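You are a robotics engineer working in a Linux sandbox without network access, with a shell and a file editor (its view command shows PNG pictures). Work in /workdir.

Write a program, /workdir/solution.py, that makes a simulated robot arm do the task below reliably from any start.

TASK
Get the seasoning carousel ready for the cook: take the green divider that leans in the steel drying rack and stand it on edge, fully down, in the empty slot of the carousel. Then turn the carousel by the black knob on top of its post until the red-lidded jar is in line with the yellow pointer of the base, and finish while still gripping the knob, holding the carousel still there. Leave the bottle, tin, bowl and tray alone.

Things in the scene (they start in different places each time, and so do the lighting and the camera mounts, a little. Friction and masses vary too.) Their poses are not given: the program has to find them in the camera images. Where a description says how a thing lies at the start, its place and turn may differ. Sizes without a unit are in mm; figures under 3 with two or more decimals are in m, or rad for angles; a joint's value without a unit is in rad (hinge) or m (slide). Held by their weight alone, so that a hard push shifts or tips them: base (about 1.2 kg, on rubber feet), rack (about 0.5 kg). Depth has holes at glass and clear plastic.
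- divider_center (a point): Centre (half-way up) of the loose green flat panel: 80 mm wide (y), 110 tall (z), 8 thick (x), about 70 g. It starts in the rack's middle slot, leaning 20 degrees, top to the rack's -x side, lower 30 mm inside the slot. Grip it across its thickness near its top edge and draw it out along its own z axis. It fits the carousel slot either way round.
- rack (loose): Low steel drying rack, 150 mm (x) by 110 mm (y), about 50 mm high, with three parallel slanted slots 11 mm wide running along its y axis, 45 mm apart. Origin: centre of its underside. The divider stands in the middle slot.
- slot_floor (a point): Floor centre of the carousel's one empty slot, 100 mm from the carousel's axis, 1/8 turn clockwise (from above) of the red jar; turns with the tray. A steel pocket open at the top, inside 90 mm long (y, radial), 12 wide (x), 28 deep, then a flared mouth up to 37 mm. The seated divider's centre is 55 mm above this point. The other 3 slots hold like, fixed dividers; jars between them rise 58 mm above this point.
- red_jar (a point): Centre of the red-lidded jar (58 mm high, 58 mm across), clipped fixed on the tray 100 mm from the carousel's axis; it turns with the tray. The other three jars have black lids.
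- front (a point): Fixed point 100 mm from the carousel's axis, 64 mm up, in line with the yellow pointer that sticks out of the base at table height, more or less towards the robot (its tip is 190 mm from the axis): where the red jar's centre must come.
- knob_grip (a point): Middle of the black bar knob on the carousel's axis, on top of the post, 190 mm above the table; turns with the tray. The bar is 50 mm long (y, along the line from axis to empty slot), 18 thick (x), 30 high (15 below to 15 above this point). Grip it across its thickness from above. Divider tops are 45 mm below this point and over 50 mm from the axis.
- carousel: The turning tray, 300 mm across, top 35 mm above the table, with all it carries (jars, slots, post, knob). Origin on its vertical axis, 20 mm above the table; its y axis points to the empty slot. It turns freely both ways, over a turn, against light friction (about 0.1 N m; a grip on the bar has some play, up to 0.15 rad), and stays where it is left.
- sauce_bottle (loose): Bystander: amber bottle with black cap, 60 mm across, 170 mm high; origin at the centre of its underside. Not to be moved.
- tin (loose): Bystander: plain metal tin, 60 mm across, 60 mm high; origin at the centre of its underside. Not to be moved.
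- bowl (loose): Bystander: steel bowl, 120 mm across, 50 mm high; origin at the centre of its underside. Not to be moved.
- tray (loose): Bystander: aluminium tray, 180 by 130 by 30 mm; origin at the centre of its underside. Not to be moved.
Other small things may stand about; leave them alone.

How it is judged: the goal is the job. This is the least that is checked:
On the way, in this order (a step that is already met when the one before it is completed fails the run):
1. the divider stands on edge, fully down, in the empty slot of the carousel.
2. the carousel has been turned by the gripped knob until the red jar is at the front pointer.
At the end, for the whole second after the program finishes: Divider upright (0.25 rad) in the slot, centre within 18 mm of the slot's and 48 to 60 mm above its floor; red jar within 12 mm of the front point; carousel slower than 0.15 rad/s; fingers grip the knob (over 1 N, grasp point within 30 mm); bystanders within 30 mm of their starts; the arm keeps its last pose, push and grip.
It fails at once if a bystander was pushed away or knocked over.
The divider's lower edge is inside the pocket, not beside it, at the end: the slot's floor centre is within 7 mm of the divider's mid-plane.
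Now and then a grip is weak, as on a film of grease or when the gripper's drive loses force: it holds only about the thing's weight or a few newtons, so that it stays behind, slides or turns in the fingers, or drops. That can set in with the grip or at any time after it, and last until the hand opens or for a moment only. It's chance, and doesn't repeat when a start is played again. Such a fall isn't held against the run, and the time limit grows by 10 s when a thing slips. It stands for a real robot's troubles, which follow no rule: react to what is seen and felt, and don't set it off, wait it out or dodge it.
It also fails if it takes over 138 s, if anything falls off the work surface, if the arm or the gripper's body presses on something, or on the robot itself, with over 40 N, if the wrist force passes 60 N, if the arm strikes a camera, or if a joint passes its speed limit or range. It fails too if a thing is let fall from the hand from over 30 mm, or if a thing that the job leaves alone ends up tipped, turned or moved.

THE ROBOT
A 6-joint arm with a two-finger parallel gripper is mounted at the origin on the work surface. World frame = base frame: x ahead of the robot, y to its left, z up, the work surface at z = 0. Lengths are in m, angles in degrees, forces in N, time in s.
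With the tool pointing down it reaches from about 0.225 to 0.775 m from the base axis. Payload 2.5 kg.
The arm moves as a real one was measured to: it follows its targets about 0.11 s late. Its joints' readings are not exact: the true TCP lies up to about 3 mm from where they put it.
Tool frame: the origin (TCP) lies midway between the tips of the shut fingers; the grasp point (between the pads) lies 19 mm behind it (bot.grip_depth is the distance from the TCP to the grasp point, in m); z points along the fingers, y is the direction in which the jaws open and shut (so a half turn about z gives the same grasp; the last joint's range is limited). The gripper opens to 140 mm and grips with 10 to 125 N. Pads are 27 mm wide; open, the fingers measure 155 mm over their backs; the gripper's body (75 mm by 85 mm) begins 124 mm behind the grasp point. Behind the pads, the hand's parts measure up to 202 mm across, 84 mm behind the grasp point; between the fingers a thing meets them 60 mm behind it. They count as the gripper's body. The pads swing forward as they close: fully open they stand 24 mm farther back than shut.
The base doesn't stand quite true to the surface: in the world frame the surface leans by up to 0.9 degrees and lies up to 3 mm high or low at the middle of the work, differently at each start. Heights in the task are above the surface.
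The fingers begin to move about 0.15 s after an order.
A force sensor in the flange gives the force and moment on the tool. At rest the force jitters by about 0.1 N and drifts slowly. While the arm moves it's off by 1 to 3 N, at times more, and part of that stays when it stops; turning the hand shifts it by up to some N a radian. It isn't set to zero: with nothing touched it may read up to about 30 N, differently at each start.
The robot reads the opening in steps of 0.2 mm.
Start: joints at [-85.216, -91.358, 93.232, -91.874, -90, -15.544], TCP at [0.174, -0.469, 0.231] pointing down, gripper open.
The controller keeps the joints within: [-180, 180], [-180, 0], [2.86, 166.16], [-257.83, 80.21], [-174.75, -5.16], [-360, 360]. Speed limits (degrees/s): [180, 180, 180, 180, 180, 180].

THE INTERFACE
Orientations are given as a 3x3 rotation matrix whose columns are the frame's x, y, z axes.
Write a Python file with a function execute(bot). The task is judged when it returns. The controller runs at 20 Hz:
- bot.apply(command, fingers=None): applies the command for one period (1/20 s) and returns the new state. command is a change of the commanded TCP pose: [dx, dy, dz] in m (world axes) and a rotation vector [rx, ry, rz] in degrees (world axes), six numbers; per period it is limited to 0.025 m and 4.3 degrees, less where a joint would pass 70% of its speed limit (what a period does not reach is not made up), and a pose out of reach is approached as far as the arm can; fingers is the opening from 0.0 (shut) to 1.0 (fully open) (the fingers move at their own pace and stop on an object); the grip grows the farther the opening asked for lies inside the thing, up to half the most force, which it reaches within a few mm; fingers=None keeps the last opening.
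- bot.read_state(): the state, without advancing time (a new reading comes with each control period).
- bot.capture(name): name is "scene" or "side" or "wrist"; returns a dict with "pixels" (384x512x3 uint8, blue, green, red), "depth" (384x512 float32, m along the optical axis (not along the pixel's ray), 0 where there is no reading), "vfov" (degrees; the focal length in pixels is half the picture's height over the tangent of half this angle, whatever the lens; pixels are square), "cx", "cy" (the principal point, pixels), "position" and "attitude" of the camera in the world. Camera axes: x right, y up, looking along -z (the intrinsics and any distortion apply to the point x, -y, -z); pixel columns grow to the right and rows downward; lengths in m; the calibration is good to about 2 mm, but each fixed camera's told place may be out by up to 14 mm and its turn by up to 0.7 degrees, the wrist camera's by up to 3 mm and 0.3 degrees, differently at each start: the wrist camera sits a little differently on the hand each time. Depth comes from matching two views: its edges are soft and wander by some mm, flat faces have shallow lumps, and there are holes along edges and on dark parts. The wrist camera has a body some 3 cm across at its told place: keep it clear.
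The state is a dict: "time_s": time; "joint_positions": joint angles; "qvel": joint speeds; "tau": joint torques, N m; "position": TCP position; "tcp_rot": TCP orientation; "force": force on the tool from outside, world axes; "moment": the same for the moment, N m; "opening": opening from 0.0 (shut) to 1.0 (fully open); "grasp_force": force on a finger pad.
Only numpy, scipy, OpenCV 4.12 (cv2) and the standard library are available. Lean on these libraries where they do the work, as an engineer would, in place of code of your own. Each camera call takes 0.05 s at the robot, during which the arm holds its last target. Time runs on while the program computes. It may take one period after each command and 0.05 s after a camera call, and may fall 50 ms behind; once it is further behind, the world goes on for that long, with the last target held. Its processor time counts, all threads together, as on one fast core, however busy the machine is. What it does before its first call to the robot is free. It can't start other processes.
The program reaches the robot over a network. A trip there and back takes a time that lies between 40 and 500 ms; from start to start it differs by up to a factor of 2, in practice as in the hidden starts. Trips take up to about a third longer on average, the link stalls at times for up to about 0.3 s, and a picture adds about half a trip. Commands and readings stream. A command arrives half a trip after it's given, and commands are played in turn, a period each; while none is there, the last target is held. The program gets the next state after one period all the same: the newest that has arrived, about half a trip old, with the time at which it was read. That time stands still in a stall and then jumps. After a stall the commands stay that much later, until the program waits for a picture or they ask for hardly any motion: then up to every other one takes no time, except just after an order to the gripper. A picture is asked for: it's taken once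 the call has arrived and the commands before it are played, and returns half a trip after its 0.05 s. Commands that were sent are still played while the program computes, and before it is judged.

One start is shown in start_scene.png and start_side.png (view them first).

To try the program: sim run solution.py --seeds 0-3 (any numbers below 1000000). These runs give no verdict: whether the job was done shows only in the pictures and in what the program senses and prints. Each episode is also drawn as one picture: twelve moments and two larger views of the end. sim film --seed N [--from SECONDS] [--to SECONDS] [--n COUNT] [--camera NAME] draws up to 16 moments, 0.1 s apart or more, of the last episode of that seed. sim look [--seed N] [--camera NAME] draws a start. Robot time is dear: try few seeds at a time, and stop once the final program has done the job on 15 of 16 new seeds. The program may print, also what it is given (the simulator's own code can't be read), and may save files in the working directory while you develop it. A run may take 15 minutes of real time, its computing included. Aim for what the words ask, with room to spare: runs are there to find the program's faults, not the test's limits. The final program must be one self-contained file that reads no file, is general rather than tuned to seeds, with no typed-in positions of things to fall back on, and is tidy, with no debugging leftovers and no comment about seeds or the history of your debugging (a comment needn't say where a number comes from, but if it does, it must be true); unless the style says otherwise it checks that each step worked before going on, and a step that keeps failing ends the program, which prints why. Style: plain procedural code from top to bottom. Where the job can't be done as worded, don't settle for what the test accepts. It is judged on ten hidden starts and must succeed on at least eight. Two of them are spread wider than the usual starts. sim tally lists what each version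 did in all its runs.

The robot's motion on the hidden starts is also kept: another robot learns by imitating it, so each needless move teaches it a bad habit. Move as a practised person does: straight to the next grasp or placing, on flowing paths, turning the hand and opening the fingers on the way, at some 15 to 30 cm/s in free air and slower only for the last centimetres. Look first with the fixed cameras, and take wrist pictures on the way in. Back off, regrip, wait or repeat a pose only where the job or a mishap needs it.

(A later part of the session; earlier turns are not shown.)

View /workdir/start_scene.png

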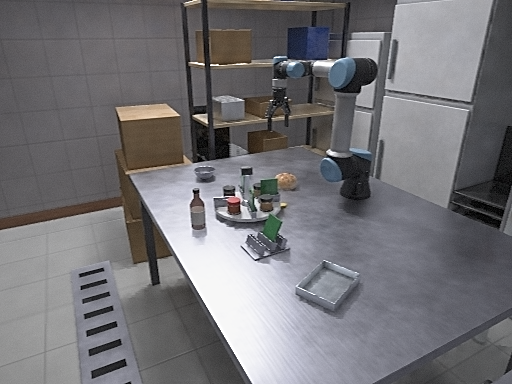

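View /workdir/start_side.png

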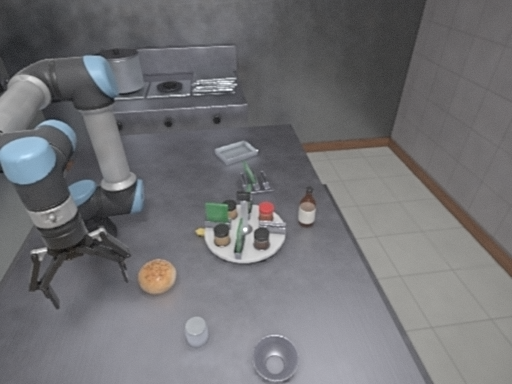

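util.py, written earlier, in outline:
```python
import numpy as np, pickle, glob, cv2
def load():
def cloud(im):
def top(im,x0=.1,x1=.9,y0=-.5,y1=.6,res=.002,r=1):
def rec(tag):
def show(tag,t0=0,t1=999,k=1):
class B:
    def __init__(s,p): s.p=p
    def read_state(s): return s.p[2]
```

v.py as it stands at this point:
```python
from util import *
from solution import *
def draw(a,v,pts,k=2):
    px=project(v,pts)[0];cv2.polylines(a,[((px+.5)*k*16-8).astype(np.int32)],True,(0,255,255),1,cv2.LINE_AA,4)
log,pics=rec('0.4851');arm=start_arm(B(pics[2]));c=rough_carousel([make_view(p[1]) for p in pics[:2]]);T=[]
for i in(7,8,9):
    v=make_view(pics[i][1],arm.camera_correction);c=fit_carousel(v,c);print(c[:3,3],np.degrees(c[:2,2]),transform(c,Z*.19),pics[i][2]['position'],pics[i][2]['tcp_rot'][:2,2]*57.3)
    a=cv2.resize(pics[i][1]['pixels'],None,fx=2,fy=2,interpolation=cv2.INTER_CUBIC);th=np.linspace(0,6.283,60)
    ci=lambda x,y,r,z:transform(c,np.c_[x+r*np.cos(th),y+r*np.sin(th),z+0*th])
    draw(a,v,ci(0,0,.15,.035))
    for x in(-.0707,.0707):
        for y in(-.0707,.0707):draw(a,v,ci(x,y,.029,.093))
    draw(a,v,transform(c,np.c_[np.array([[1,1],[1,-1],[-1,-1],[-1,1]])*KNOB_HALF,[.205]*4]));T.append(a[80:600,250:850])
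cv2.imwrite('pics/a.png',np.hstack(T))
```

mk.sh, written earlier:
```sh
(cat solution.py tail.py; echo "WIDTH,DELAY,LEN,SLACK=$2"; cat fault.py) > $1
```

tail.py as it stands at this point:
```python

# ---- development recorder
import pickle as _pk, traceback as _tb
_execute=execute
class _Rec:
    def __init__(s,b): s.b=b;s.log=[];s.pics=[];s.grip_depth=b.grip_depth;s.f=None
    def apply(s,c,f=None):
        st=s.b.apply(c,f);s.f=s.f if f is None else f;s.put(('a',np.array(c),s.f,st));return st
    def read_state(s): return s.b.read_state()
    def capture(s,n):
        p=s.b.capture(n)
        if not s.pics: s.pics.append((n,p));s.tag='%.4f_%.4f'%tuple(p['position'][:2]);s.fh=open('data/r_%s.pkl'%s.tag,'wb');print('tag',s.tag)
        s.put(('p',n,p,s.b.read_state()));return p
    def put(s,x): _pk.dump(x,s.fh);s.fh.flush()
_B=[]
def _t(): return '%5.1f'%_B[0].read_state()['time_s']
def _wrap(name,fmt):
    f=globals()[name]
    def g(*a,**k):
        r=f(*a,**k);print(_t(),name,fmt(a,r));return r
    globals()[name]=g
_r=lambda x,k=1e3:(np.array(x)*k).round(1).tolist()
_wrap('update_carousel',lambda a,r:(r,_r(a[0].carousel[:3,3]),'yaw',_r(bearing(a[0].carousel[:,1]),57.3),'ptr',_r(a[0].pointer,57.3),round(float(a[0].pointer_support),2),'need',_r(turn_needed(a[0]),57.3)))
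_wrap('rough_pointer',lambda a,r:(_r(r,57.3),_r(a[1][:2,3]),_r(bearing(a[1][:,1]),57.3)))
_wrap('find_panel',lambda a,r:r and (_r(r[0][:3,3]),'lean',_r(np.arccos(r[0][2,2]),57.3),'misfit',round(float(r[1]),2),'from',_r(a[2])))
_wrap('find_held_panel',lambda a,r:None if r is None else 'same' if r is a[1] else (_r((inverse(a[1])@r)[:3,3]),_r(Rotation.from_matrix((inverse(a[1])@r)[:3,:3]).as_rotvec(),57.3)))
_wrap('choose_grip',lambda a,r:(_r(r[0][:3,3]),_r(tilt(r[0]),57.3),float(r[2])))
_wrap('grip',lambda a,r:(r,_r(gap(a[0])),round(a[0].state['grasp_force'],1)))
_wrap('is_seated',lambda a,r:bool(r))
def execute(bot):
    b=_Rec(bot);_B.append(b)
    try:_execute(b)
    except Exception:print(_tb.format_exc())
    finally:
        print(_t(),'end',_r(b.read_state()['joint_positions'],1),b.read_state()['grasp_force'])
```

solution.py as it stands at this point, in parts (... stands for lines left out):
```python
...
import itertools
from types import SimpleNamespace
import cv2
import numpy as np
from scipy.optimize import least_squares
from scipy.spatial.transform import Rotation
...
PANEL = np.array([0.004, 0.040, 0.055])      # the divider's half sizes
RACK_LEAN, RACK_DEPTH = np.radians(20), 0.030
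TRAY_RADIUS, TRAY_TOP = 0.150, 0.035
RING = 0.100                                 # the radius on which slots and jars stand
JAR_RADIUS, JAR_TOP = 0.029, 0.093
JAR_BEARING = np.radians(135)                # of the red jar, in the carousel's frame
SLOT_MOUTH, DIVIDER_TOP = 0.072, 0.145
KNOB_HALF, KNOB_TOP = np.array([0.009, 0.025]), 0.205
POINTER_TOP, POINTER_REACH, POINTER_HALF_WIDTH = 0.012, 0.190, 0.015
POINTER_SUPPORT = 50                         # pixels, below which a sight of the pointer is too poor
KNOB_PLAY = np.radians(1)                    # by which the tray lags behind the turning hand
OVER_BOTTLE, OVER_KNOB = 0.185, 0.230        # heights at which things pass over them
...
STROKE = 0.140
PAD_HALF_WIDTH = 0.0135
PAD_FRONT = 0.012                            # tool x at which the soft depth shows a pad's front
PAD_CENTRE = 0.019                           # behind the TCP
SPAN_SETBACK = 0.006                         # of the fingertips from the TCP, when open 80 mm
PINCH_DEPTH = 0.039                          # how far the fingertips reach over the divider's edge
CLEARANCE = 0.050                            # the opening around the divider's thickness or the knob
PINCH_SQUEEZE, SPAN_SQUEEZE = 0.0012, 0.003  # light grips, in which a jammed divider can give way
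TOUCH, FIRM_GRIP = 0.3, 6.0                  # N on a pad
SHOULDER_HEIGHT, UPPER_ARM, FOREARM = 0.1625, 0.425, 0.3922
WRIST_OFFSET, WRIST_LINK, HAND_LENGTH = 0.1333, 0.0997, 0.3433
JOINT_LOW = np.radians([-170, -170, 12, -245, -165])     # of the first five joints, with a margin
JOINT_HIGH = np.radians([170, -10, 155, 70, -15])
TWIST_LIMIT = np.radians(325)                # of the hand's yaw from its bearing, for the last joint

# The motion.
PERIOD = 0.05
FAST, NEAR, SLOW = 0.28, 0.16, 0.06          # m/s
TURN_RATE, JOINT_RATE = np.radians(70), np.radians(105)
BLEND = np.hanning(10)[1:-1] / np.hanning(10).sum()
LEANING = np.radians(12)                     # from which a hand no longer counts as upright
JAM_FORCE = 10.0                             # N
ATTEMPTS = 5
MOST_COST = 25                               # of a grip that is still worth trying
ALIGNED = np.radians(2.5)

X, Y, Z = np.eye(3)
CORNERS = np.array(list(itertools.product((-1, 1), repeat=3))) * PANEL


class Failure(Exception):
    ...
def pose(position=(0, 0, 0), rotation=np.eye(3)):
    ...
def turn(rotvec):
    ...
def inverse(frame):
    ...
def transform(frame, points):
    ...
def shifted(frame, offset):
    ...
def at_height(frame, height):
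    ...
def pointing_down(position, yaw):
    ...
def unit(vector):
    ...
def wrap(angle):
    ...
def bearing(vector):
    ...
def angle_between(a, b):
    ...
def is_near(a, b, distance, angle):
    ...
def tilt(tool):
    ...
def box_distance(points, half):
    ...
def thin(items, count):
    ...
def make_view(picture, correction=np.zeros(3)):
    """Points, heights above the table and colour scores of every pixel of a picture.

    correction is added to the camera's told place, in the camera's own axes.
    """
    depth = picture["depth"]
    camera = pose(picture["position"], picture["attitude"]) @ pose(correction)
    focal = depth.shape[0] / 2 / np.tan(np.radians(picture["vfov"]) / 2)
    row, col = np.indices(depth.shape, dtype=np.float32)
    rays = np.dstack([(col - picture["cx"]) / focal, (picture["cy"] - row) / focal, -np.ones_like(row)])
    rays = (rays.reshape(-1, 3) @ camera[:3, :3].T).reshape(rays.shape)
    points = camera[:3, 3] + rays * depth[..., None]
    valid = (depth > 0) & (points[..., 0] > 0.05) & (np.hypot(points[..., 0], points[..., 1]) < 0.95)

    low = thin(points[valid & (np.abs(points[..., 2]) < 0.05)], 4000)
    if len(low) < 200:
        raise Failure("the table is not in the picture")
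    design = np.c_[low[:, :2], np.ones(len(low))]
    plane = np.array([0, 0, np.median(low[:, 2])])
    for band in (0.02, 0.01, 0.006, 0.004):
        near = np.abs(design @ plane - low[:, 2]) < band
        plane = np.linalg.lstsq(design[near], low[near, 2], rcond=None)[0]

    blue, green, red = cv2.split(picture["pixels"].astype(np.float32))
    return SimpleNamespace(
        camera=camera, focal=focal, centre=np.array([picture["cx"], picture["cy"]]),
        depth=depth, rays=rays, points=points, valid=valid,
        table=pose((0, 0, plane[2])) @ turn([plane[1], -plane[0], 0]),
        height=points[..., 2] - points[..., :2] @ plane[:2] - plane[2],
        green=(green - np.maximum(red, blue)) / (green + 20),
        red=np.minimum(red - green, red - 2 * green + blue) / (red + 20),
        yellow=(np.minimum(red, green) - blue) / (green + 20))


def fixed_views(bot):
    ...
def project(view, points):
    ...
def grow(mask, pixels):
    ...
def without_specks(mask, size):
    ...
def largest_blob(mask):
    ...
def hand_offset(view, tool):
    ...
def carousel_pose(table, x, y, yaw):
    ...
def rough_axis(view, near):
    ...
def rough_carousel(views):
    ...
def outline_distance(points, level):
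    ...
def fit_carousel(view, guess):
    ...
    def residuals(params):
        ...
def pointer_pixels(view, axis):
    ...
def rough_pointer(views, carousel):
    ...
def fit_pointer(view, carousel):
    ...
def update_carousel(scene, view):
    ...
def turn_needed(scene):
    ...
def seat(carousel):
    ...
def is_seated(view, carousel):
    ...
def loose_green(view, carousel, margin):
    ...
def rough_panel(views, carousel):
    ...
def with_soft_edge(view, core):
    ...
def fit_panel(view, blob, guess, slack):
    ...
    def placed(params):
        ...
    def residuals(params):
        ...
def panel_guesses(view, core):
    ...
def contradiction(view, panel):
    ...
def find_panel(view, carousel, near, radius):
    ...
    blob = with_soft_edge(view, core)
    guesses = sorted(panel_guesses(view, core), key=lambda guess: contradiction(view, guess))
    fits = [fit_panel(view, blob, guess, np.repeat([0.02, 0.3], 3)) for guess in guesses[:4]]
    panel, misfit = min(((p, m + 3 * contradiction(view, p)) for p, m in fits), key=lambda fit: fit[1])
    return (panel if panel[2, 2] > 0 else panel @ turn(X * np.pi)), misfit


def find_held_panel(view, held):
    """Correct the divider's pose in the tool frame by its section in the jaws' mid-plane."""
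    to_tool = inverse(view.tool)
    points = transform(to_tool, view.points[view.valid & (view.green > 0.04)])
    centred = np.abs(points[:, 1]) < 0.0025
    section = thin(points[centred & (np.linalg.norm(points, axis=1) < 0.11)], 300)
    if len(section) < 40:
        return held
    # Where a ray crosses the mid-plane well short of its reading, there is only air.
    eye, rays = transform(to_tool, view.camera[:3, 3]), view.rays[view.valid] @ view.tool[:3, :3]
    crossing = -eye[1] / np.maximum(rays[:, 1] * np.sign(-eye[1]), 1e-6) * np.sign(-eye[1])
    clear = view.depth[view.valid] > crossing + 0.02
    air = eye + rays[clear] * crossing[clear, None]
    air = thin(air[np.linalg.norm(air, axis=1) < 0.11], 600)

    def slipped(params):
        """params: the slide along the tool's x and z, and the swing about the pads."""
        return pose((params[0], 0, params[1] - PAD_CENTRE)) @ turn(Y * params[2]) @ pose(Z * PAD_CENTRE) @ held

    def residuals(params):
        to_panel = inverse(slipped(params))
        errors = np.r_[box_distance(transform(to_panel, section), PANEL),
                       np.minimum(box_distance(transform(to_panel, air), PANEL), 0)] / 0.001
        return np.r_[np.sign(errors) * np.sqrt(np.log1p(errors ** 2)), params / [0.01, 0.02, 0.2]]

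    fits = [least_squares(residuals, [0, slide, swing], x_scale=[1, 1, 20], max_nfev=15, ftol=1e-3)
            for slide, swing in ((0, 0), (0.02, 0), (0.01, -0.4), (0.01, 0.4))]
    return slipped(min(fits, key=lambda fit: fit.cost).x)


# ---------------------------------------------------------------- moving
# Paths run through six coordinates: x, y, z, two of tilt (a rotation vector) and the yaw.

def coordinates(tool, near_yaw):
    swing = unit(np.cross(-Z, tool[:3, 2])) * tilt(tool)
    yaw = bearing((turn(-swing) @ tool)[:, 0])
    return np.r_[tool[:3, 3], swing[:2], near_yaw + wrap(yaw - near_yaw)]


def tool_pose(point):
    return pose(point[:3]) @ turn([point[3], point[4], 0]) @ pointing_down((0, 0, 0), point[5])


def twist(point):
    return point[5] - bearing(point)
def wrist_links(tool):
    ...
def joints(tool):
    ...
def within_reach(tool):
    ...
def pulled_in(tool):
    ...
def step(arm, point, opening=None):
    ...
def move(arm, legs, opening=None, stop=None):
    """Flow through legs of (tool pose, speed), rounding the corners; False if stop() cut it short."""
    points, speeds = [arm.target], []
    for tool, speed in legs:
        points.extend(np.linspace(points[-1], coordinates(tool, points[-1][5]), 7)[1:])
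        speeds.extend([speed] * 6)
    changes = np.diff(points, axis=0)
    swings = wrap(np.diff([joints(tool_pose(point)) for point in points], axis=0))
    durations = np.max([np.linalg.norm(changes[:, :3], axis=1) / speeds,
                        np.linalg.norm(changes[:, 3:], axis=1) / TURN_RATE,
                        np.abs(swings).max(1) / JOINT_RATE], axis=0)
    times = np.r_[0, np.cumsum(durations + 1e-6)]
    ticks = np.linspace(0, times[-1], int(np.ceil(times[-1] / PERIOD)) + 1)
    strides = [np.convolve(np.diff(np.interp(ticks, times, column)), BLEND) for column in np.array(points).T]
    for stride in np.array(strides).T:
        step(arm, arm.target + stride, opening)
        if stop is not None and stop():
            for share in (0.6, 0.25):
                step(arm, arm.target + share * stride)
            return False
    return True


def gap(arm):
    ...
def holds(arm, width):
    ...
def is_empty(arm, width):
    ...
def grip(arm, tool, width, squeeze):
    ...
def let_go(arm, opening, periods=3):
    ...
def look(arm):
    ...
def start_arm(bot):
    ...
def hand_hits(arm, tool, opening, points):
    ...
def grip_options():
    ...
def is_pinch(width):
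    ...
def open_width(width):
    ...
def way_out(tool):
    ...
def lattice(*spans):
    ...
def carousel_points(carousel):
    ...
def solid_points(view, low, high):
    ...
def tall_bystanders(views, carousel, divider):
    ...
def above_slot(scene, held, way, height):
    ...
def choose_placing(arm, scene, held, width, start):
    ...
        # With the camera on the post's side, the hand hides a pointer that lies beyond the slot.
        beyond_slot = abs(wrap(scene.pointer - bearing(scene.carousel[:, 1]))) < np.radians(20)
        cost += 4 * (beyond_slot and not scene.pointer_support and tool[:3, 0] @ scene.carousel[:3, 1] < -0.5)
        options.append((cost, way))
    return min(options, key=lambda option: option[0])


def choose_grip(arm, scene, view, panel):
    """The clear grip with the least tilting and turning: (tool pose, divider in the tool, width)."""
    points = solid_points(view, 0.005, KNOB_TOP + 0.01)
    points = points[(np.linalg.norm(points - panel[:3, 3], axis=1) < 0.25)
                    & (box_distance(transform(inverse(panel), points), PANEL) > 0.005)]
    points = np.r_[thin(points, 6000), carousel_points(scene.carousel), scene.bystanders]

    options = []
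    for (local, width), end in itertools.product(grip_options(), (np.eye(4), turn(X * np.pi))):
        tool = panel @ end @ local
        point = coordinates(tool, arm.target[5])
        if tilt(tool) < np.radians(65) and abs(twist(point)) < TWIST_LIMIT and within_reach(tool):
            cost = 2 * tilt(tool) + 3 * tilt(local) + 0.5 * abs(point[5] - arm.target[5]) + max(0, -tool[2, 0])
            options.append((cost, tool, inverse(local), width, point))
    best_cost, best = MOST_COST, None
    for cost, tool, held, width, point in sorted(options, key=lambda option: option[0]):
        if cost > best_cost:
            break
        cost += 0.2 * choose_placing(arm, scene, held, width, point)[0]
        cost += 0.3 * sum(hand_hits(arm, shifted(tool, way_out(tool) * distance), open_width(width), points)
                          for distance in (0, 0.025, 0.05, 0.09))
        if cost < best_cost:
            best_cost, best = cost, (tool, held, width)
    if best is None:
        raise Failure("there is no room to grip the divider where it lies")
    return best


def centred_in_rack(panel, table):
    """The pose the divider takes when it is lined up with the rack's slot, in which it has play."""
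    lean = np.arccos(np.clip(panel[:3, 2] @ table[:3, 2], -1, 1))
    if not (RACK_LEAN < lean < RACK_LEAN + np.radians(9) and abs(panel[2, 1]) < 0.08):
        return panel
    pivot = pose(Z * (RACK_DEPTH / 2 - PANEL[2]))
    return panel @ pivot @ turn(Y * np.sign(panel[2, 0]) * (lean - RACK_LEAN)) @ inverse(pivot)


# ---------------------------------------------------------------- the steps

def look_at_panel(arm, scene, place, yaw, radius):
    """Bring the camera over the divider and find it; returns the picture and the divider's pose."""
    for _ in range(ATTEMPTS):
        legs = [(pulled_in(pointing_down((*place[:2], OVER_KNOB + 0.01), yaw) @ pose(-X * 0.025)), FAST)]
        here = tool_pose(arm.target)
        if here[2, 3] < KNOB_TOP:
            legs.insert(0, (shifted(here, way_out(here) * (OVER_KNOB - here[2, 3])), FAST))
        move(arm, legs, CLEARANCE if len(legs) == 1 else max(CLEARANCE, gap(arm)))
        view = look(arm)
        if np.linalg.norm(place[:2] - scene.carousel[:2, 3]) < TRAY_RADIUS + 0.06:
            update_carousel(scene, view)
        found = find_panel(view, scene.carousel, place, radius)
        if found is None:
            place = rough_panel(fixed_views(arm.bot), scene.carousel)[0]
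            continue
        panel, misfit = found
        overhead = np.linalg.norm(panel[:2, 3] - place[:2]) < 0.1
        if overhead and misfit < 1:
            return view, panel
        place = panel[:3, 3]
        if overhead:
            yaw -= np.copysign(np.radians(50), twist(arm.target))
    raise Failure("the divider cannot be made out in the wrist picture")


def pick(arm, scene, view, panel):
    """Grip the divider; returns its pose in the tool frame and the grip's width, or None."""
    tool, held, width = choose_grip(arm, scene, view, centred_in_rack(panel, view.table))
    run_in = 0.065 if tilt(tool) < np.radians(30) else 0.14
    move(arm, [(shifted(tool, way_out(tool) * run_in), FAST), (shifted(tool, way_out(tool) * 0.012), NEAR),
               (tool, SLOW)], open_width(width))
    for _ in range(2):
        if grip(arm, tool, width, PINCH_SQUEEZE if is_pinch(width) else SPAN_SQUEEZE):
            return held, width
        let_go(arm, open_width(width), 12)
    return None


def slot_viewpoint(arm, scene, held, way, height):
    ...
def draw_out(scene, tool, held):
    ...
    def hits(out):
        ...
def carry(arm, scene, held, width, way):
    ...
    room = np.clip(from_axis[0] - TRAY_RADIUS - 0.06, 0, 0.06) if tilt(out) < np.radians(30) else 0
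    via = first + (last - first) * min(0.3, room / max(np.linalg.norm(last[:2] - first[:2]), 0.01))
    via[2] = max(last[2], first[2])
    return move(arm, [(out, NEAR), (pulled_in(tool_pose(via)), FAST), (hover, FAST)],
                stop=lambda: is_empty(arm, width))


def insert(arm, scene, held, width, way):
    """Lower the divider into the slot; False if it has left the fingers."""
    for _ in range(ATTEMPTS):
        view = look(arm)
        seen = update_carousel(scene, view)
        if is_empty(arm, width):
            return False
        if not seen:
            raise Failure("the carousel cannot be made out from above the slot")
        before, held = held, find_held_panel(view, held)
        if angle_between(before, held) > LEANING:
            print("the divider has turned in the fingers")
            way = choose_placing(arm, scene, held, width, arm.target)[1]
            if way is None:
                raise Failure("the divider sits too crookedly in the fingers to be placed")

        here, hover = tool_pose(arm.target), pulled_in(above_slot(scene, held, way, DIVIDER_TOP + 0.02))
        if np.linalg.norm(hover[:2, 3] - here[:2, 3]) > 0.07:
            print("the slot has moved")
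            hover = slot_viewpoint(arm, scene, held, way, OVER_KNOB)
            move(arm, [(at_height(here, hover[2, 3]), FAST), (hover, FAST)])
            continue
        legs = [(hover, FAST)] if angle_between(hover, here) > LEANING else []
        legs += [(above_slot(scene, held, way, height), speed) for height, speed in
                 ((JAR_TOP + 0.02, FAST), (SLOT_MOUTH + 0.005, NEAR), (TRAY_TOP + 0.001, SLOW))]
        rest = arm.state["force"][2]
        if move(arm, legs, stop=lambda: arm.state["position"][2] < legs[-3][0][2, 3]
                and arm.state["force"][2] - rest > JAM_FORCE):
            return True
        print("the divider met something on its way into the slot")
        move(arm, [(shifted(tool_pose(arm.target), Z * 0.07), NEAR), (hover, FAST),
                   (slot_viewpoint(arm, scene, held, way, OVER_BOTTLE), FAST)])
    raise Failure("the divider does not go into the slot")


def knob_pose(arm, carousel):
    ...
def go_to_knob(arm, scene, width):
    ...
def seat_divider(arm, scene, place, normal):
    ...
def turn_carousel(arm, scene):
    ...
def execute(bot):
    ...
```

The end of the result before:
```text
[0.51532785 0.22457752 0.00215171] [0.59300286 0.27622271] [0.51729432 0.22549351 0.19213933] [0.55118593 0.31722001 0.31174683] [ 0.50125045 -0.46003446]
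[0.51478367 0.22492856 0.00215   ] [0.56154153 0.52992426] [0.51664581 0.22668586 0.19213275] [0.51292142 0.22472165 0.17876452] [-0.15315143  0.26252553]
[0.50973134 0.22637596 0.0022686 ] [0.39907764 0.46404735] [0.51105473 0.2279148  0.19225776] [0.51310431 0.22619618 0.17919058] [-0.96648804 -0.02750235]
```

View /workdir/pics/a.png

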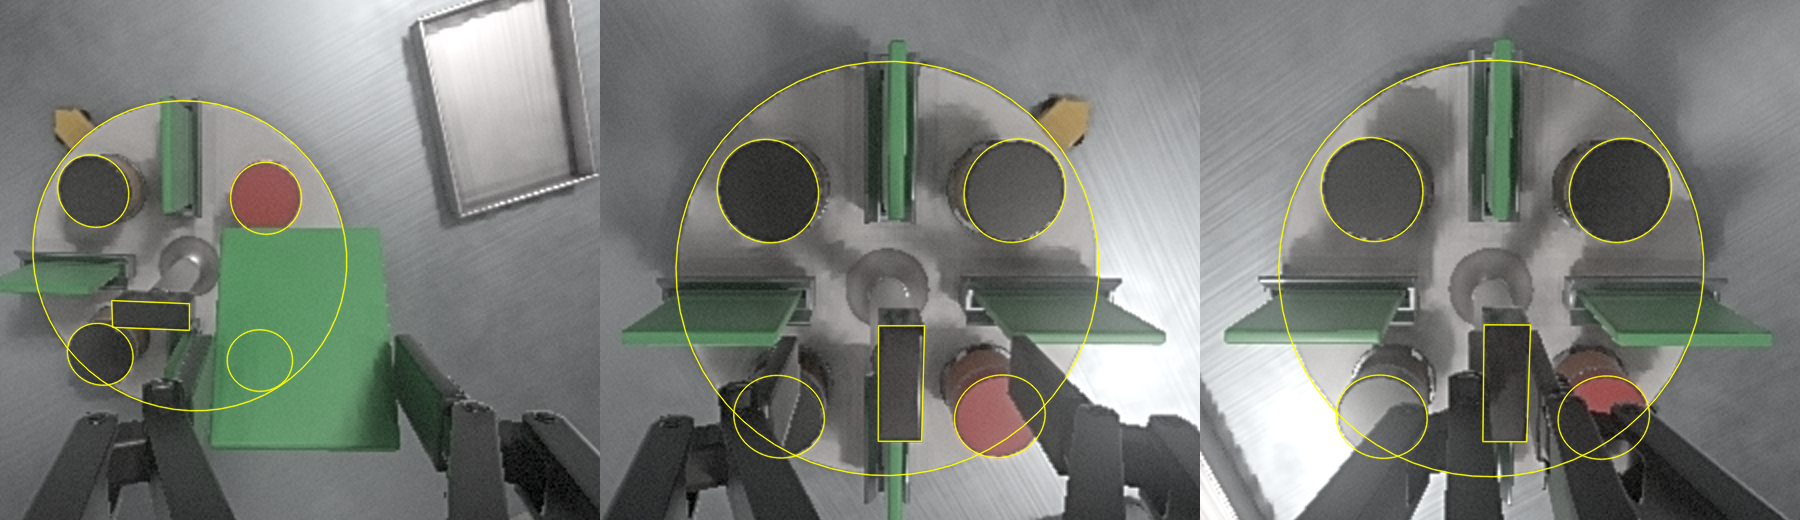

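```bash
cd /workdir; python3 - <<'E'
exec(open('ed.py').read())
between('    changes = np.diff(points','    times = np.r_','''    tools = [tool_pose(point) for point in points]
    durations = np.max([np.linalg.norm(np.diff(points, axis=0)[:, :3], axis=1) / speeds,
                        np.array([angle_between(a, b) for a, b in zip(tools, tools[1:])]) / TURN_RATE,
                        np.abs(wrap(np.diff([joints(tool) for tool in tools], axis=0))).max(1) / JOINT_RATE],
                       axis=0)
''')
rep("np.radians(70), np.radians(105)","np.radians(70), np.radians(100)")
rep("PINCH_SQUEEZE, SPAN_SQUEEZE = 0.0012, 0.003  #","PINCH_SQUEEZE, SPAN_SQUEEZE = 0.0012, 0.0024  #")
rep('''    blue, green, red = cv2.split(picture["pixels"].astype(np.float32))
''','''    height = points[..., 2] - points[..., :2] @ plane[:2] - plane[2]

    # The steel table is grey: its tint is that of the light.
    tint = np.median(thin(picture["pixels"][valid & (np.abs(height) < 0.005)], 4000), axis=0) + 1
    balanced = np.minimum(picture["pixels"] * (tint.max() / tint).astype(np.float32), 255)
    blue, green, red = cv2.split(balanced)
''')
rep("plane[2] = " if False else '''        plane = np.linalg.lstsq(design[near], low[near, 2], rcond=None)[0]

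''','''        plane = np.linalg.lstsq(design[near], low[near, 2], rcond=None)[0]
''')
rep('''valid=valid,
        table=pose((0, 0, plane[2])) @ turn([plane[1], -plane[0], 0]),
        height=points[..., 2] - points[..., :2] @ plane[:2] - plane[2],
''','''valid=valid, height=height,
        table=pose((0, 0, plane[2])) @ turn([plane[1], -plane[0], 0]),
''')
rep('def find_held_panel(view, held):','def fit_section(view, held):')
rep('''    return slipped(min(fits, key=lambda fit: fit.cost).x)

''','''    return slipped(min(fits, key=lambda fit: fit.cost).x)


def find_held_panel(view, held, width):
    """The divider's pose in the tool frame; a spanning grip may also hold it askew or off centre."""
    held = fit_section(view, held)
    if is_pinch(width):
        return held
    panel = view.tool @ held
    core = view.valid & (view.green > 0.07)
    core[core] = box_distance(transform(inverse(panel), view.points[core]), PANEL - [0, 0.004, 0]) < 0.004
    core = largest_blob(without_specks(core, 3))
    if core.sum() < 150:
        return held
    panel, misfit = fit_panel(view, with_soft_edge(view, core), panel, np.repeat([0.002, 0.03], 3))
    return inverse(view.tool) @ panel if misfit < MOST_MISFIT else held

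''')
rep("find_held_panel(view, held)\n","find_held_panel(view, held, width)\n")
rep("misfit < 1:","misfit < MOST_MISFIT:")
rep("MOST_COST = 25                               # of a grip that is still worth trying","MOST_COST = 15                               # of a grip that is still worth trying\nMOST_MISFIT = 1.0                            # of a divider pose that can be trusted")
rep('''        if cost < best_cost:
''','''        cost += 0.3 * sum(hand_hits(arm, tool, width + extra, points) for extra in (0.004, 0.02))
        if cost < best_cost:
''')
between('''        legs = [(hover, FAST)] if angle''','''        print("the divider met''','''        if lower(arm, scene, held, way, [(hover, FAST)] if angle_between(hover, here) > LEANING else []):
            return True
''')
rep('''def insert(''','''def lower(arm, scene, held, way, legs):
    """Go on from these legs down to the slot's floor; False if the divider stays caught on the way."""
    entry, mouth, seated = (above_slot(scene, held, way, height)
                            for height in (JAR_TOP + 0.02, SLOT_MOUTH + 0.005, TRAY_TOP + 0.001))
    rest = arm.state["force"][2]

    def caught():
        return arm.state["position"][2] < entry[2, 3] and arm.state["force"][2] - rest > JAM_FORCE

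    if move(arm, legs + [(entry, FAST), (mouth, NEAR), (seated, SLOW)], stop=caught):
        return True
    for _ in range(12):
        step(arm, arm.target)
    return not caught() and move(arm, [(seated, SLOW / 2)], stop=caught)


def insert(''')
save()
E
python3 - <<'E'
import re
s=open('/workdir/tail.py').read()
print(s[s.index("_wrap('find_held"):][:100])
E
cat > v.py <<'E'
from util import *
from solution import *
import time
for f in sorted(glob.glob('data/r_*')):
    log,pics=rec(f[7:13]);t=time.time();vs=[make_view(p[1]) for p in pics[:2]];t=time.time()-t;c=rough_carousel(vs);p,n=rough_panel(vs,c);arm=start_arm(B(pics[2]));v=make_view(pics[3][1],arm.camera_correction);P,m=find_panel(v,c,p,.13)
    print(f[7:13],round(t,3),np.degrees([bearing(c[:,1]),rough_pointer(vs,c),wrap(bearing(n)-bearing(-P[:,2]))]).round(1),((p-P[:3,3])*1e3).round(),round(m,2),len(tall_bystanders(vs,c,p)),[int((x.green[x.valid&(x.height<.01)]>.07).sum()) for x in vs+[v]])
E
python3 v.py; for s in 100 101 102 103 104 105 106 107 108 109 110 111; do sim look --seed $s --camera side; done
```

```text
_wrap('find_held_panel',lambda a,r:None if r is None else 'same' if r is a[1] else (_r((inverse(a[1]
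0.4699 0.045 [-72.4 166.3  -6.6] [-13.  -2.   1.] 0.68 303 [23, 26, 3]
0.4851 0.035 [  61.1 -167.3    0.7] [-16.  -2.  15.] 0.64 37 [0, 31, 0]
0.4857 0.026 [164.5 156.   -2. ] [-10.  -8.  10.] 0.63 28 [0, 10, 0]
0.4861 0.024 [ 15.5 159.7  -7.7] [-7.  4. 17.] 0.63 341 [15, 3, 0]
0.4870 0.024 [-17.  158.6 -15.7] [ 5. -4. 15.] 0.67 263 [0, 9, 0]
0.4879 0.023 [ 73.  170.3  -2.3] [-13.  -7.  15.] 0.64 68 [0, 3, 8]
0.4895 0.02 [ -19.1 -174.6  -10. ] [  4.   1. -12.] 0.58 278 [11, 16, 0]
0.4931 0.025 [ 79.9 173.4  -3.1] [8. 5. 9.] 0.6 25 [9, 3, 0]
0.5127 0.02 [-117.6 -168.    -4.5] [ 7. -6. 17.] 0.61 30 [17, 0, 0]
0.5132 0.023 [  54.4 -161.7  -11.2] [ -5. -15.   1.] 0.61 339 [17, 12, 0]
picture: /workdir/pics/look_1.png
picture: /workdir/pics/look_2.png
picture: /workdir/pics/look_3.png
picture: /workdir/pics/look_4.png
picture: /workdir/pics/look_5.png
picture: /workdir/pics/look_6.png
picture: /workdir/pics/look_7.png
picture: /workdir/pics/look_8.png
picture: /workdir/pics/look_9.png
picture: /workdir/pics/look_10.png
picture: /workdir/pics/look_11.png
picture: /workdir/pics/look_12.png
```

```bash
cd /workdir; python3 -c "
import cv2,numpy as np
I=[cv2.resize(cv2.imread('pics/look_%d.png'%i),(512,384)) for i in range(1,13)]
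cv2.imwrite('pics/a.png',np.vstack([np.hstack(I[i:i+4]) for i in(0,4,8)]))"; sh mk.sh f2.py 0.008,30,6,0.010; sh mk.sh f3.py 0.018,14,22,0.045; sim run f2.py --seeds 4,6; sim run f3.py --seeds 2
```

View /workdir/pics/a.png

```text
seed 4: ran (44.11 s, 0.44 s of it while the program computed)
  peaks (forces smoothed over 0.04 s; joint_speed as a share of its limit): {'wrist_N': 3.14, 'joint_speed': 0.45}
  printed:
    tag 0.4861_-0.9697
      1.2 rough_pointer (159.7, [552.4, -236.3], 15.5)
      5.8 find_panel ([620.7, 169.2, 71.0], 'lean', 26.1, 'misfit', 0.59, 'from', [585.1, 183.7, 88.0])
      5.9 choose_grip ([623.1, 168.2, 90.6], 20.3, 0.08)
      9.6 grip (False, 77.5, 0.0)
     11.8 grip (False, 77.5, 0.0)
    the grip on the divider did not take
     14.2 find_panel ([620.9, 166.2, 70.4], 'lean', 26.2, 'misfit', 0.6, 'from', [620.7, 169.2, 71.0])
     14.2 choose_grip ([623.6, 165.4, 90.1], 20.3, 0.08)
     17.0 grip (False, 77.5, 0.0)
     19.2 grip (False, 77.5, 0.0)
    the grip on the divider did not take
     21.7 find_panel ([620.2, 163.8, 70.2], 'lean', 25.3, 'misfit', 0.59, 'from', [620.9, 166.2, 70.4])
     21.7 choose_grip ([622.3, 163.7, 89.7], 20.3, 0.08)
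     24.5 grip (False, 77.5, 0.0)
     26.7 grip (False, 77.5, 0.0)
    the grip on the divider did not take
     29.3 find_panel ([620.4, 166.8, 70.1], 'lean', 25.1, 'misfit', 0.58, 'from', [620.2, 163.8, 70.2])
     29.3 choose_grip ([622.4, 166.5, 89.5], 20.3, 0.08)
     32.1 grip (False, 77.5, 0.0)
     34.3 grip (False, 77.5, 0.0)
    the grip on the divider did not take
     36.7 find_panel ([620.8, 166.7, 70.6], 'lean', 25.8, 'misfit', 0.59, 'from', [620.4, 166.8, 70.1])
     36.7 choose_grip ([623.2, 166.3, 90.2], 20.3, 0.08)
     39.6 grip (False, 77.5, 0.0)
     41.7 grip (False, 77.5, 0.0)
    the grip on the divider did not take
    stopped: the divider could not be stood in the slot
     42.3 end [0.7, -52.4, 60.2, -77.9, -85.8, 192.6] 0.0
seed 6: ran (31.12 s, 0.3 s of it while the program computed)
  peaks (forces smoothed over 0.04 s; joint_speed as a share of its limit): {'wrist_N': 1.88, 'joint_speed': 0.46}
  printed:
    tag 0.4931_-0.9485
      1.5 rough_pointer (173.4, [518.0, -220.3], 79.9)
      6.0 find_panel ([652.6, 126.7, 72.9], 'lean', 25.4, 'misfit', 0.59, 'from', [630.8, 131.9, 82.1])
      6.0 choose_grip ([654.9, 126.4, 92.4], 20.4, 0.08)
      9.8 grip (False, 77.5, 0.0)
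     12.0 grip (False, 77.5, 0.0)
    the grip on the divider did not take
     14.6 find_panel ([652.1, 124.6, 73.3], 'lean', 25.1, 'misfit', 0.61, 'from', [652.6, 126.7, 72.9])
     14.6 choose_grip ([654.3, 124.3, 92.7], 20.5, 0.08)
     17.5 grip (False, 77.5, 0.0)
     19.7 grip (False, 77.5, 0.0)
    the grip on the divider did not take
     22.4 find_panel ([652.2, 124.4, 73.1], 'lean', 24.4, 'misfit', 0.58, 'from', [652.1, 124.6, 73.3])
     22.4 choose_grip ([650.0, 124.1, 89.4], 19.6, 0.008)
     25.4 grip (True, 7.5, 14.8)
     26.8 FAULT
     28.1 update_carousel (True, [504.8, -222.6, 6.5], 'yaw', 83.6, 'ptr', 174.4, 141.0, 'need', 45.8)
    the divider slipped out of the fingers
     29.6 find_panel ([662.0, 9.9, 8.7], 'lean', 89.9, 'misfit', 0.53, 'from', [590.0, 16.6, 255.6])
    stopped: there is no room to grip the divider where it lies
     29.6 end [-14.0, -79.4, 78.9, -89.5, -90.0, 266.1] 0.0
seed 4 drawn, picture: /workdir/pics/film_33_4.png
seed 6 drawn, picture: /workdir/pics/film_33_6.png
2 run
seed 2: ran (25.06 s, 0.22 s of it while the program computed)
  peaks (forces smoothed over 0.04 s; joint_speed as a share of its limit): {'wrist_N': 8.63, 'joint_speed': 0.5}
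  printed:
    tag 0.4870_-0.9742
      1.2 rough_pointer (158.6, [550.7, -87.5], -17.0)
      5.8 find_panel ([552.9, 174.1, 71.4], 'lean', 25.9, 'misfit', 0.67, 'from', [535.1, 190.2, 86.4])
      5.8 choose_grip ([551.4, 174.7, 88.1], 19.9, 0.008)
      7.9 grip (True, 7.5, 16.9)
     11.0 update_carousel (True, [547.5, -92.6, 1.0], 'yaw', -16.2, 'ptr', 160.6, 77.0, 'need', 131.7)
     11.0 find_held_panel ([-0.0, -1.1, -0.0], [0.1, -0.0, -0.0])
     14.9 update_carousel (True, [547.4, -93.0, 0.9], 'yaw', -16.3, 'ptr', 161.8, 241.0, 'need', 133.1)
     15.0 is_seated True
     15.8 grip (True, 15.4, 63.4)
     16.5 FAULT
     18.1 update_carousel (True, [546.8, -91.8, 1.0], 'yaw', 19.3, 'ptr', 162.3, 300.0, 'need', 97.9)
    the grip on the knob did not hold
     19.3 update_carousel (True, [546.5, -91.5, 1.0], 'yaw', 25.8, 'ptr', 162.3, 275.0, 'need', 91.5)
     21.1 grip (True, 15.4, 61.8)
     23.5 update_carousel (True, [545.8, -92.1, 0.9], 'yaw', 116.8, 'ptr', 162.3, 275.0, 'need', 0.5)
    done: the red jar is +0.5 degrees from the pointer
     23.5 end [-24.0, -83.2, 92.3, -98.9, -89.5, 37.8] 62.3956435918808
seed 2 drawn, picture: /workdir/pics/film_34_2.png
1 run
```

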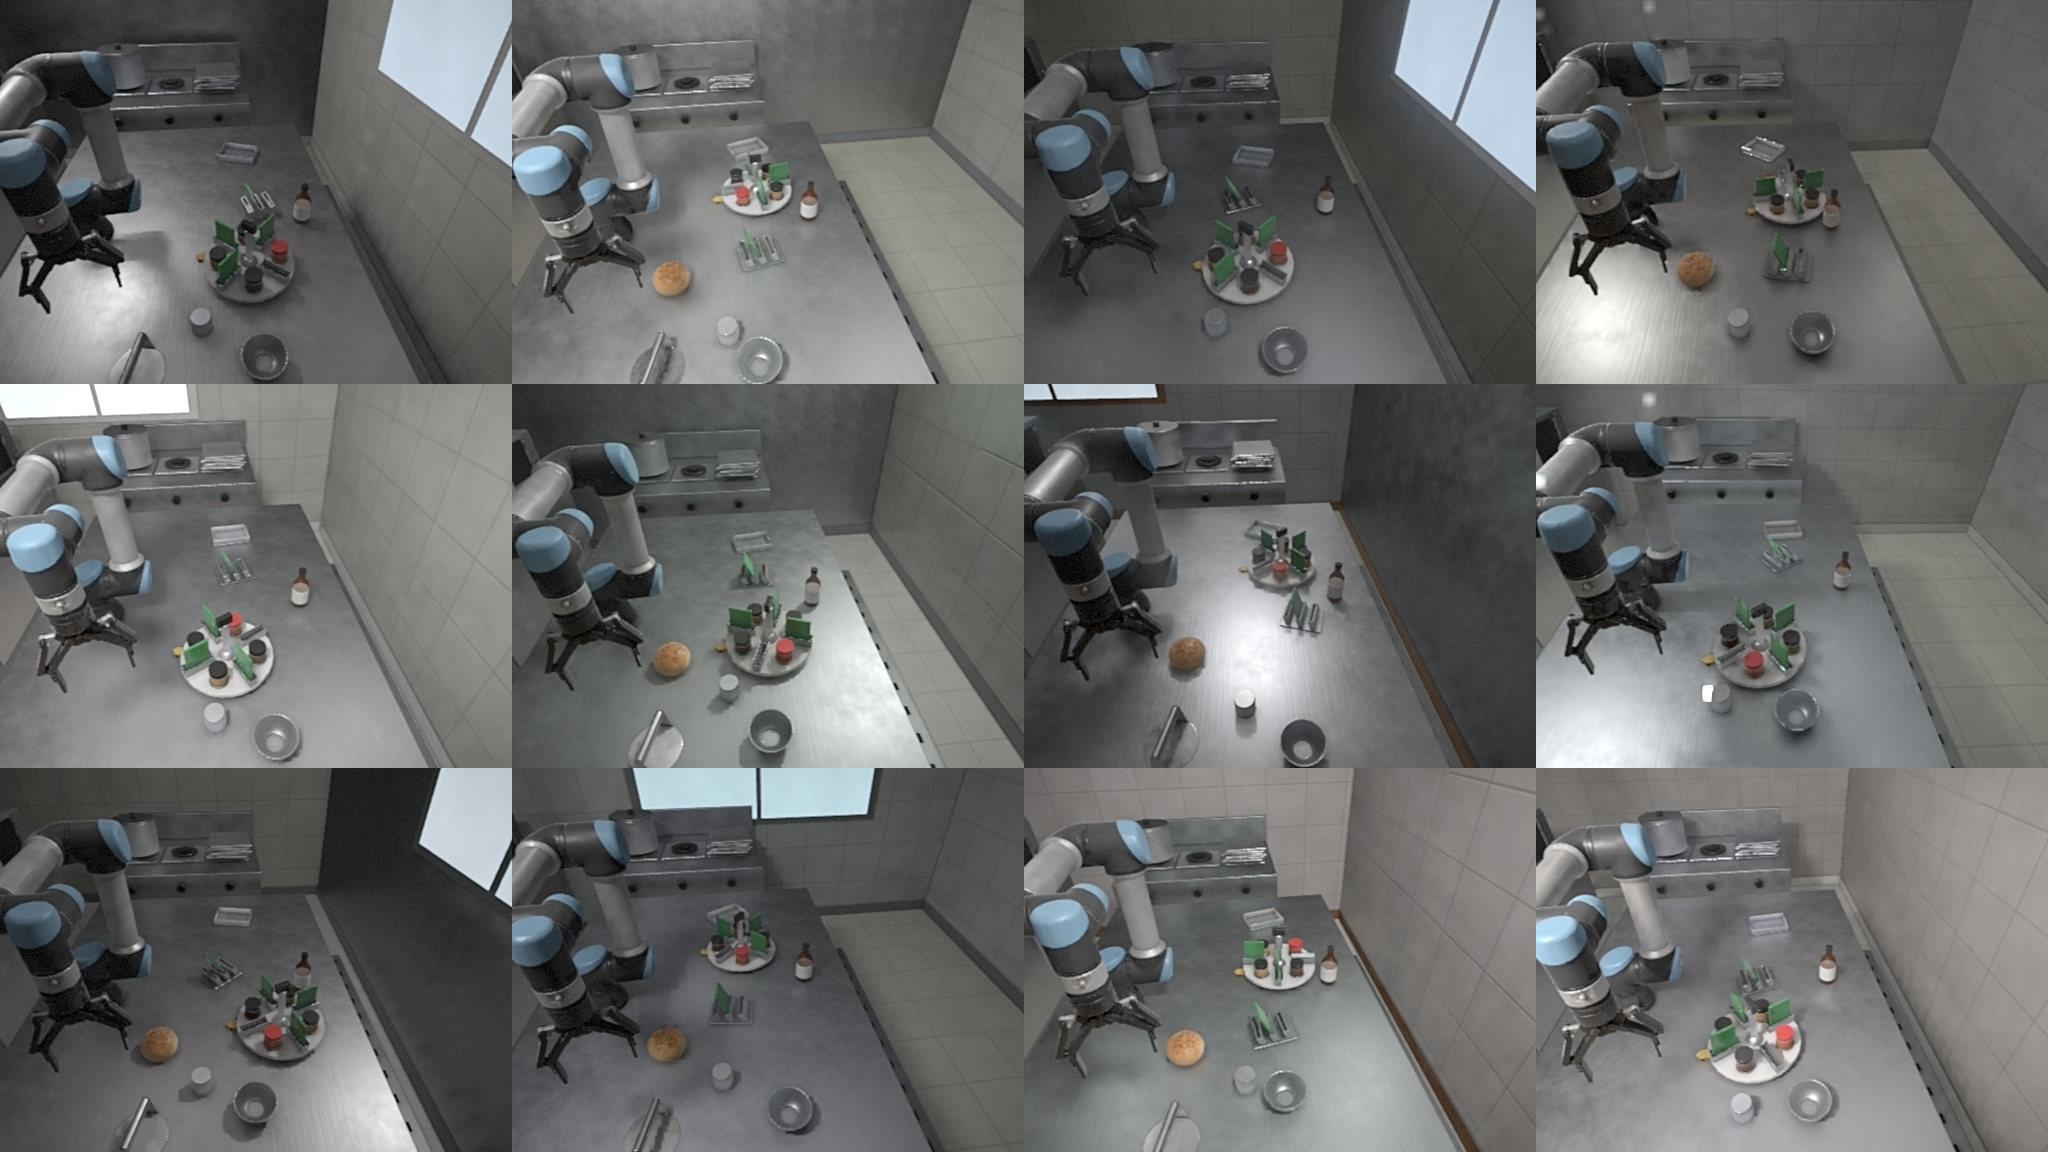

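```bash
cd /workdir; python3 - <<'E'
exec(open('ed.py').read())
i=s.index('def centred_in_rack');j=s.index('# ---------------------------------------------------------------- the steps');cr=s[i:j];s=s[:i]+s[j:]
between('def choose_grip','# ---------------------------------------------------------------- the steps',cr+'''def choose_grip(arm, scene, view, panel):
    """The clear grip with the least tilting and turning: (tool pose, divider in the tool, width)."""
    points = solid_points(view, 0.005, KNOB_TOP + 0.01)
    points = points[(np.linalg.norm(points - panel[:3, 3], axis=1) < 0.25)
                    & (box_distance(transform(inverse(panel), points), PANEL) > 0.007)]
    points = np.r_[thin(points, 6000), carousel_points(scene.carousel), scene.bystanders]
    panel = centred_in_rack(panel, view.table)
    lies_flat = abs(panel[2, 0]) > 0.7

    options = []
    for (local, width), end in itertools.product(grip_options(), (np.eye(4), turn(X * np.pi))):
        tool = panel @ end @ local
        point = coordinates(tool, arm.target[5])
        if ((is_pinch(width) or lies_flat) and tilt(tool) < np.radians(65)
                and abs(twist(point)) < TWIST_LIMIT and within_reach(tool)):
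            cost = 2 * tilt(tool) + 3 * tilt(local) + 0.5 * abs(point[5] - arm.target[5]) + max(0, -tool[2, 0])
            options.append((cost, tool, inverse(local), width, point))
    best_cost, best = MOST_COST, None
    for cost, tool, held, width, point in sorted(options, key=lambda option: option[0]):
        if cost > best_cost:
            break
        sweep = [(shifted(tool, way_out(tool) * distance), open_width(width)) for distance in (0, 0.025, 0.05, 0.09)]
        sweep.append((tool, width + 0.008))
        cost += 0.2 * sum(hand_hits(arm, hand, opening, points) for hand, opening in sweep)
        cost += 0.2 * choose_placing(arm, scene, held, width, point)[0]
        if cost < best_cost:
            best_cost, best = cost, (tool, held, width)
    if best is None:
        raise Failure("there is no room to grip the divider where it lies")
    return best


''')
rep("choose_grip(arm, scene, view, centred_in_rack(panel, view.table))","choose_grip(arm, scene, view, panel)")
save()
E
cat > v.py <<'E'
from util import *
src=open('solution.py').read().replace("        if cost < best_cost:","        print('      opt',float(width),np.degrees([tilt(tool),tilt(inverse(held)),bearing(-tool[:,2])]).round(),[hand_hits(arm,h,o,points) for h,o in sweep],choose_placing(arm,scene,held,width,point)[0],round(cost,1))\n        if cost < best_cost:")
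exec(src)
for f in sorted(glob.glob('data/r_*')):
    log,pics=rec(f[7:13]);vs=[make_view(p[1]) for p in pics[:2]];c=rough_carousel(vs);p,n=rough_panel(vs,c);arm=start_arm(B(pics[2]))
    sc=SimpleNamespace(carousel=c,pointer=rough_pointer(vs,c),pointer_support=0,bystanders=tall_bystanders(vs,c,p))
    for i in [3]+{'0.4931':[-1],'0.5127':[5],'0.4879':[5],'0.4851':[5]}.get(f[7:13],[]):
        v=make_view(pics[i][1],arm.camera_correction);s=pics[i][2];arm.target=coordinates(pose(s['position'],s['tcp_rot']),-1)
        if i!=3:update_carousel(sc,v)
        P,m=find_panel(v,sc.carousel,p if i==3 else s['position'],.13 if i==3 else .3);print(f[7:13],i,P[:3,3],m)
        try:choose_grip(arm,sc,v,P)
        except Failure as e:print(e);cv2.imwrite('pics/a_%s.png'%f[7:13],pics[i][1]['pixels'])
E
python3 v.py
```

```text
0.4699 3 [ 0.44785768 -0.16475393  0.06889348] 0.6763866949947874
      opt 0.008 [ 20.   0. 175.] [np.int64(0), np.int64(0), np.int64(0), np.int64(0), np.int64(0)] 0.48608817952213856 0.9
0.4851 3 [ 0.45931589 -0.28402223  0.07284613] 0.6433724742903961
      opt 0.008 [ 19.   0. 171.] [np.int64(0), np.int64(0), np.int64(0), np.int64(0), np.int64(0)] 0.4145742788954556 0.8
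0.4851 5 [0.62944626 0.03591067 0.00581013] 0.4689304412737837
      opt 0.08 [41. 50. 28.] [np.int64(0), np.int64(0), np.int64(0), np.int64(0), np.int64(0)] 0.9750414565635737 4.6
0.4857 3 [0.52809678 0.27608963 0.07603819] 0.6328120292955384
      opt 0.008 [  21.    0. -134.] [np.int64(0), np.int64(0), np.int64(0), np.int64(0), np.int64(0)] 2.567250721280333 1.3
0.4861 3 [0.62066303 0.1692545  0.07096897] 0.5868036662160454
      opt 0.008 [ 20.   0. 172.] [np.int64(0), np.int64(0), np.int64(0), np.int64(0), np.int64(0)] 1.0796434638335213 1.0
0.4870 3 [0.55285221 0.17406951 0.07143584] 0.668951991759024
      opt 0.008 [ 20.   0. 154.] [np.int64(0), np.int64(0), np.int64(0), np.int64(0), np.int64(0)] 1.391939431401255 1.1
0.4879 3 [ 0.49083403 -0.0580729   0.06862607] 0.6445417287674508
      opt 0.008 [ 20.   0. 156.] [np.int64(0), np.int64(0), np.int64(0), np.int64(0), np.int64(0)] 0.19818882655257486 0.8
0.4879 5 [0.553159   0.17292394 0.07834882] 0.5536369451727289
      opt 0.008 [62. 28. 72.] [np.int64(17), np.int64(0), np.int64(0), np.int64(0), np.int64(0)] 2.995771826552458 7.7
      opt 0.008 [51. 40. 68.] [np.int64(0), np.int64(0), np.int64(0), np.int64(0), np.int64(0)] 3.0261039890702612 4.6
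      opt 0.008 [41. 50. 63.] [np.int64(0), np.int64(0), np.int64(0), np.int64(0), np.int64(0)] 3.0492439940621923 4.7
0.4895 3 [ 0.52467342 -0.22737533  0.06616581] 0.5777008478793976
      opt 0.008 [ 21.   0. 173.] [np.int64(0), np.int64(0), np.int64(0), np.int64(0), np.int64(0)] 1.4273729464330227 1.1
0.4931 3 [0.65257255 0.12669096 0.07290141] 0.5891785392612705
      opt 0.008 [  20.    0. -175.] [np.int64(0), np.int64(0), np.int64(0), np.int64(0), np.int64(0)] 0.2129588000231708 0.8
0.4931 -1 [0.66213003 0.00990334 0.008753  ] 0.49150767980890264
      opt 0.08 [ 50.  40. -92.] [np.int64(134), np.int64(81), np.int64(0), np.int64(0), np.int64(130)] 1.526569138460765 73.2
      opt 0.08 [ 40.  50. -92.] [np.int64(34), np.int64(0), np.int64(0), np.int64(0), np.int64(32)] 1.5247192157984806 17.6
      opt 0.08 [50. 40. 86.] [np.int64(82), np.int64(0), np.int64(0), np.int64(0), np.int64(87)] 1.5048375962165839 38.8
      opt 0.08 [40. 50. 85.] [np.int64(20), np.int64(0), np.int64(0), np.int64(0), np.int64(25)] 1.5066857812733918 14.0
      opt 0.08 [50. 40. 86.] [np.int64(82), np.int64(0), np.int64(0), np.int64(0), np.int64(87)] 1.5048375962165839 39.5
      opt 0.08 [40. 50. 85.] [np.int64(20), np.int64(0), np.int64(0), np.int64(0), np.int64(25)] 1.5066857812733918 14.8
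      opt 0.08 [ 50.  40. -92.] [np.int64(164), np.int64(118), np.int64(24), np.int64(0), np.int64(160)] 1.526569138460765 99.6
      opt 0.08 [ 40.  50. -92.] [np.int64(55), np.int64(9), np.int64(0), np.int64(0), np.int64(53)] 1.5247192157984815 29.9
0.5127 3 [0.52124023 0.21424567 0.07076459] 0.6132945072853999
      opt 0.008 [  20.    0. -163.] [np.int64(0), np.int64(0), np.int64(0), np.int64(0), np.int64(0)] 0.7579119095860594 0.9
0.5127 5 [ 0.51698575 -0.05146019  0.09053958] 0.7915075800853912
      opt 0.008 [  59.   15. -101.] [np.int64(3), np.int64(4), np.int64(4), np.int64(2), np.int64(6)] 0.25736635497116467 7.7
      opt 0.008 [  46.   28. -101.] [np.int64(4), np.int64(4), np.int64(4), np.int64(1), np.int64(9)] 2.880340793047109 8.9
      opt 0.008 [  34.   40. -101.] [np.int64(5), np.int64(5), np.int64(6), np.int64(2), np.int64(12)] 2.8779251620514534 10.5
      opt 0.008 [  24.   50. -100.] [np.int64(22), np.int64(33), np.int64(6), np.int64(1), np.int64(35)] 2.8759785813549756 24.0
      opt 0.008 [  59.   15. -101.] [np.int64(3), np.int64(4), np.int64(4), np.int64(2), np.int64(6)] 2.883137732570063 8.7
      opt 0.008 [  46.   28. -101.] [np.int64(4), np.int64(4), np.int64(4), np.int64(1), np.int64(9)] 2.8803407930471083 9.5
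      opt 0.008 [  34.   40. -101.] [np.int64(5), np.int64(5), np.int64(6), np.int64(2), np.int64(12)] 2.8779251620514534 11.3
      opt 0.008 [56. 50. 77.] [np.int64(111), np.int64(58), np.int64(8), np.int64(0), np.int64(50)] 0.27779522659993283 50.2
      opt 0.008 [  24.   50. -100.] [np.int64(22), np.int64(33), np.int64(6), np.int64(1), np.int64(35)] 2.8759785813549748 24.9
      opt 0.008 [56. 50. 77.] [np.int64(111), np.int64(58), np.int64(8), np.int64(0), np.int64(50)] 3.277795226599933 52.9
0.5132 3 [ 0.54477071 -0.02383742  0.07197867] 0.6133133772725385
      opt 0.008 [ 20.   0. 167.] [np.int64(0), np.int64(0), np.int64(0), np.int64(0), np.int64(0)] 0.35913817432913664 0.8
```

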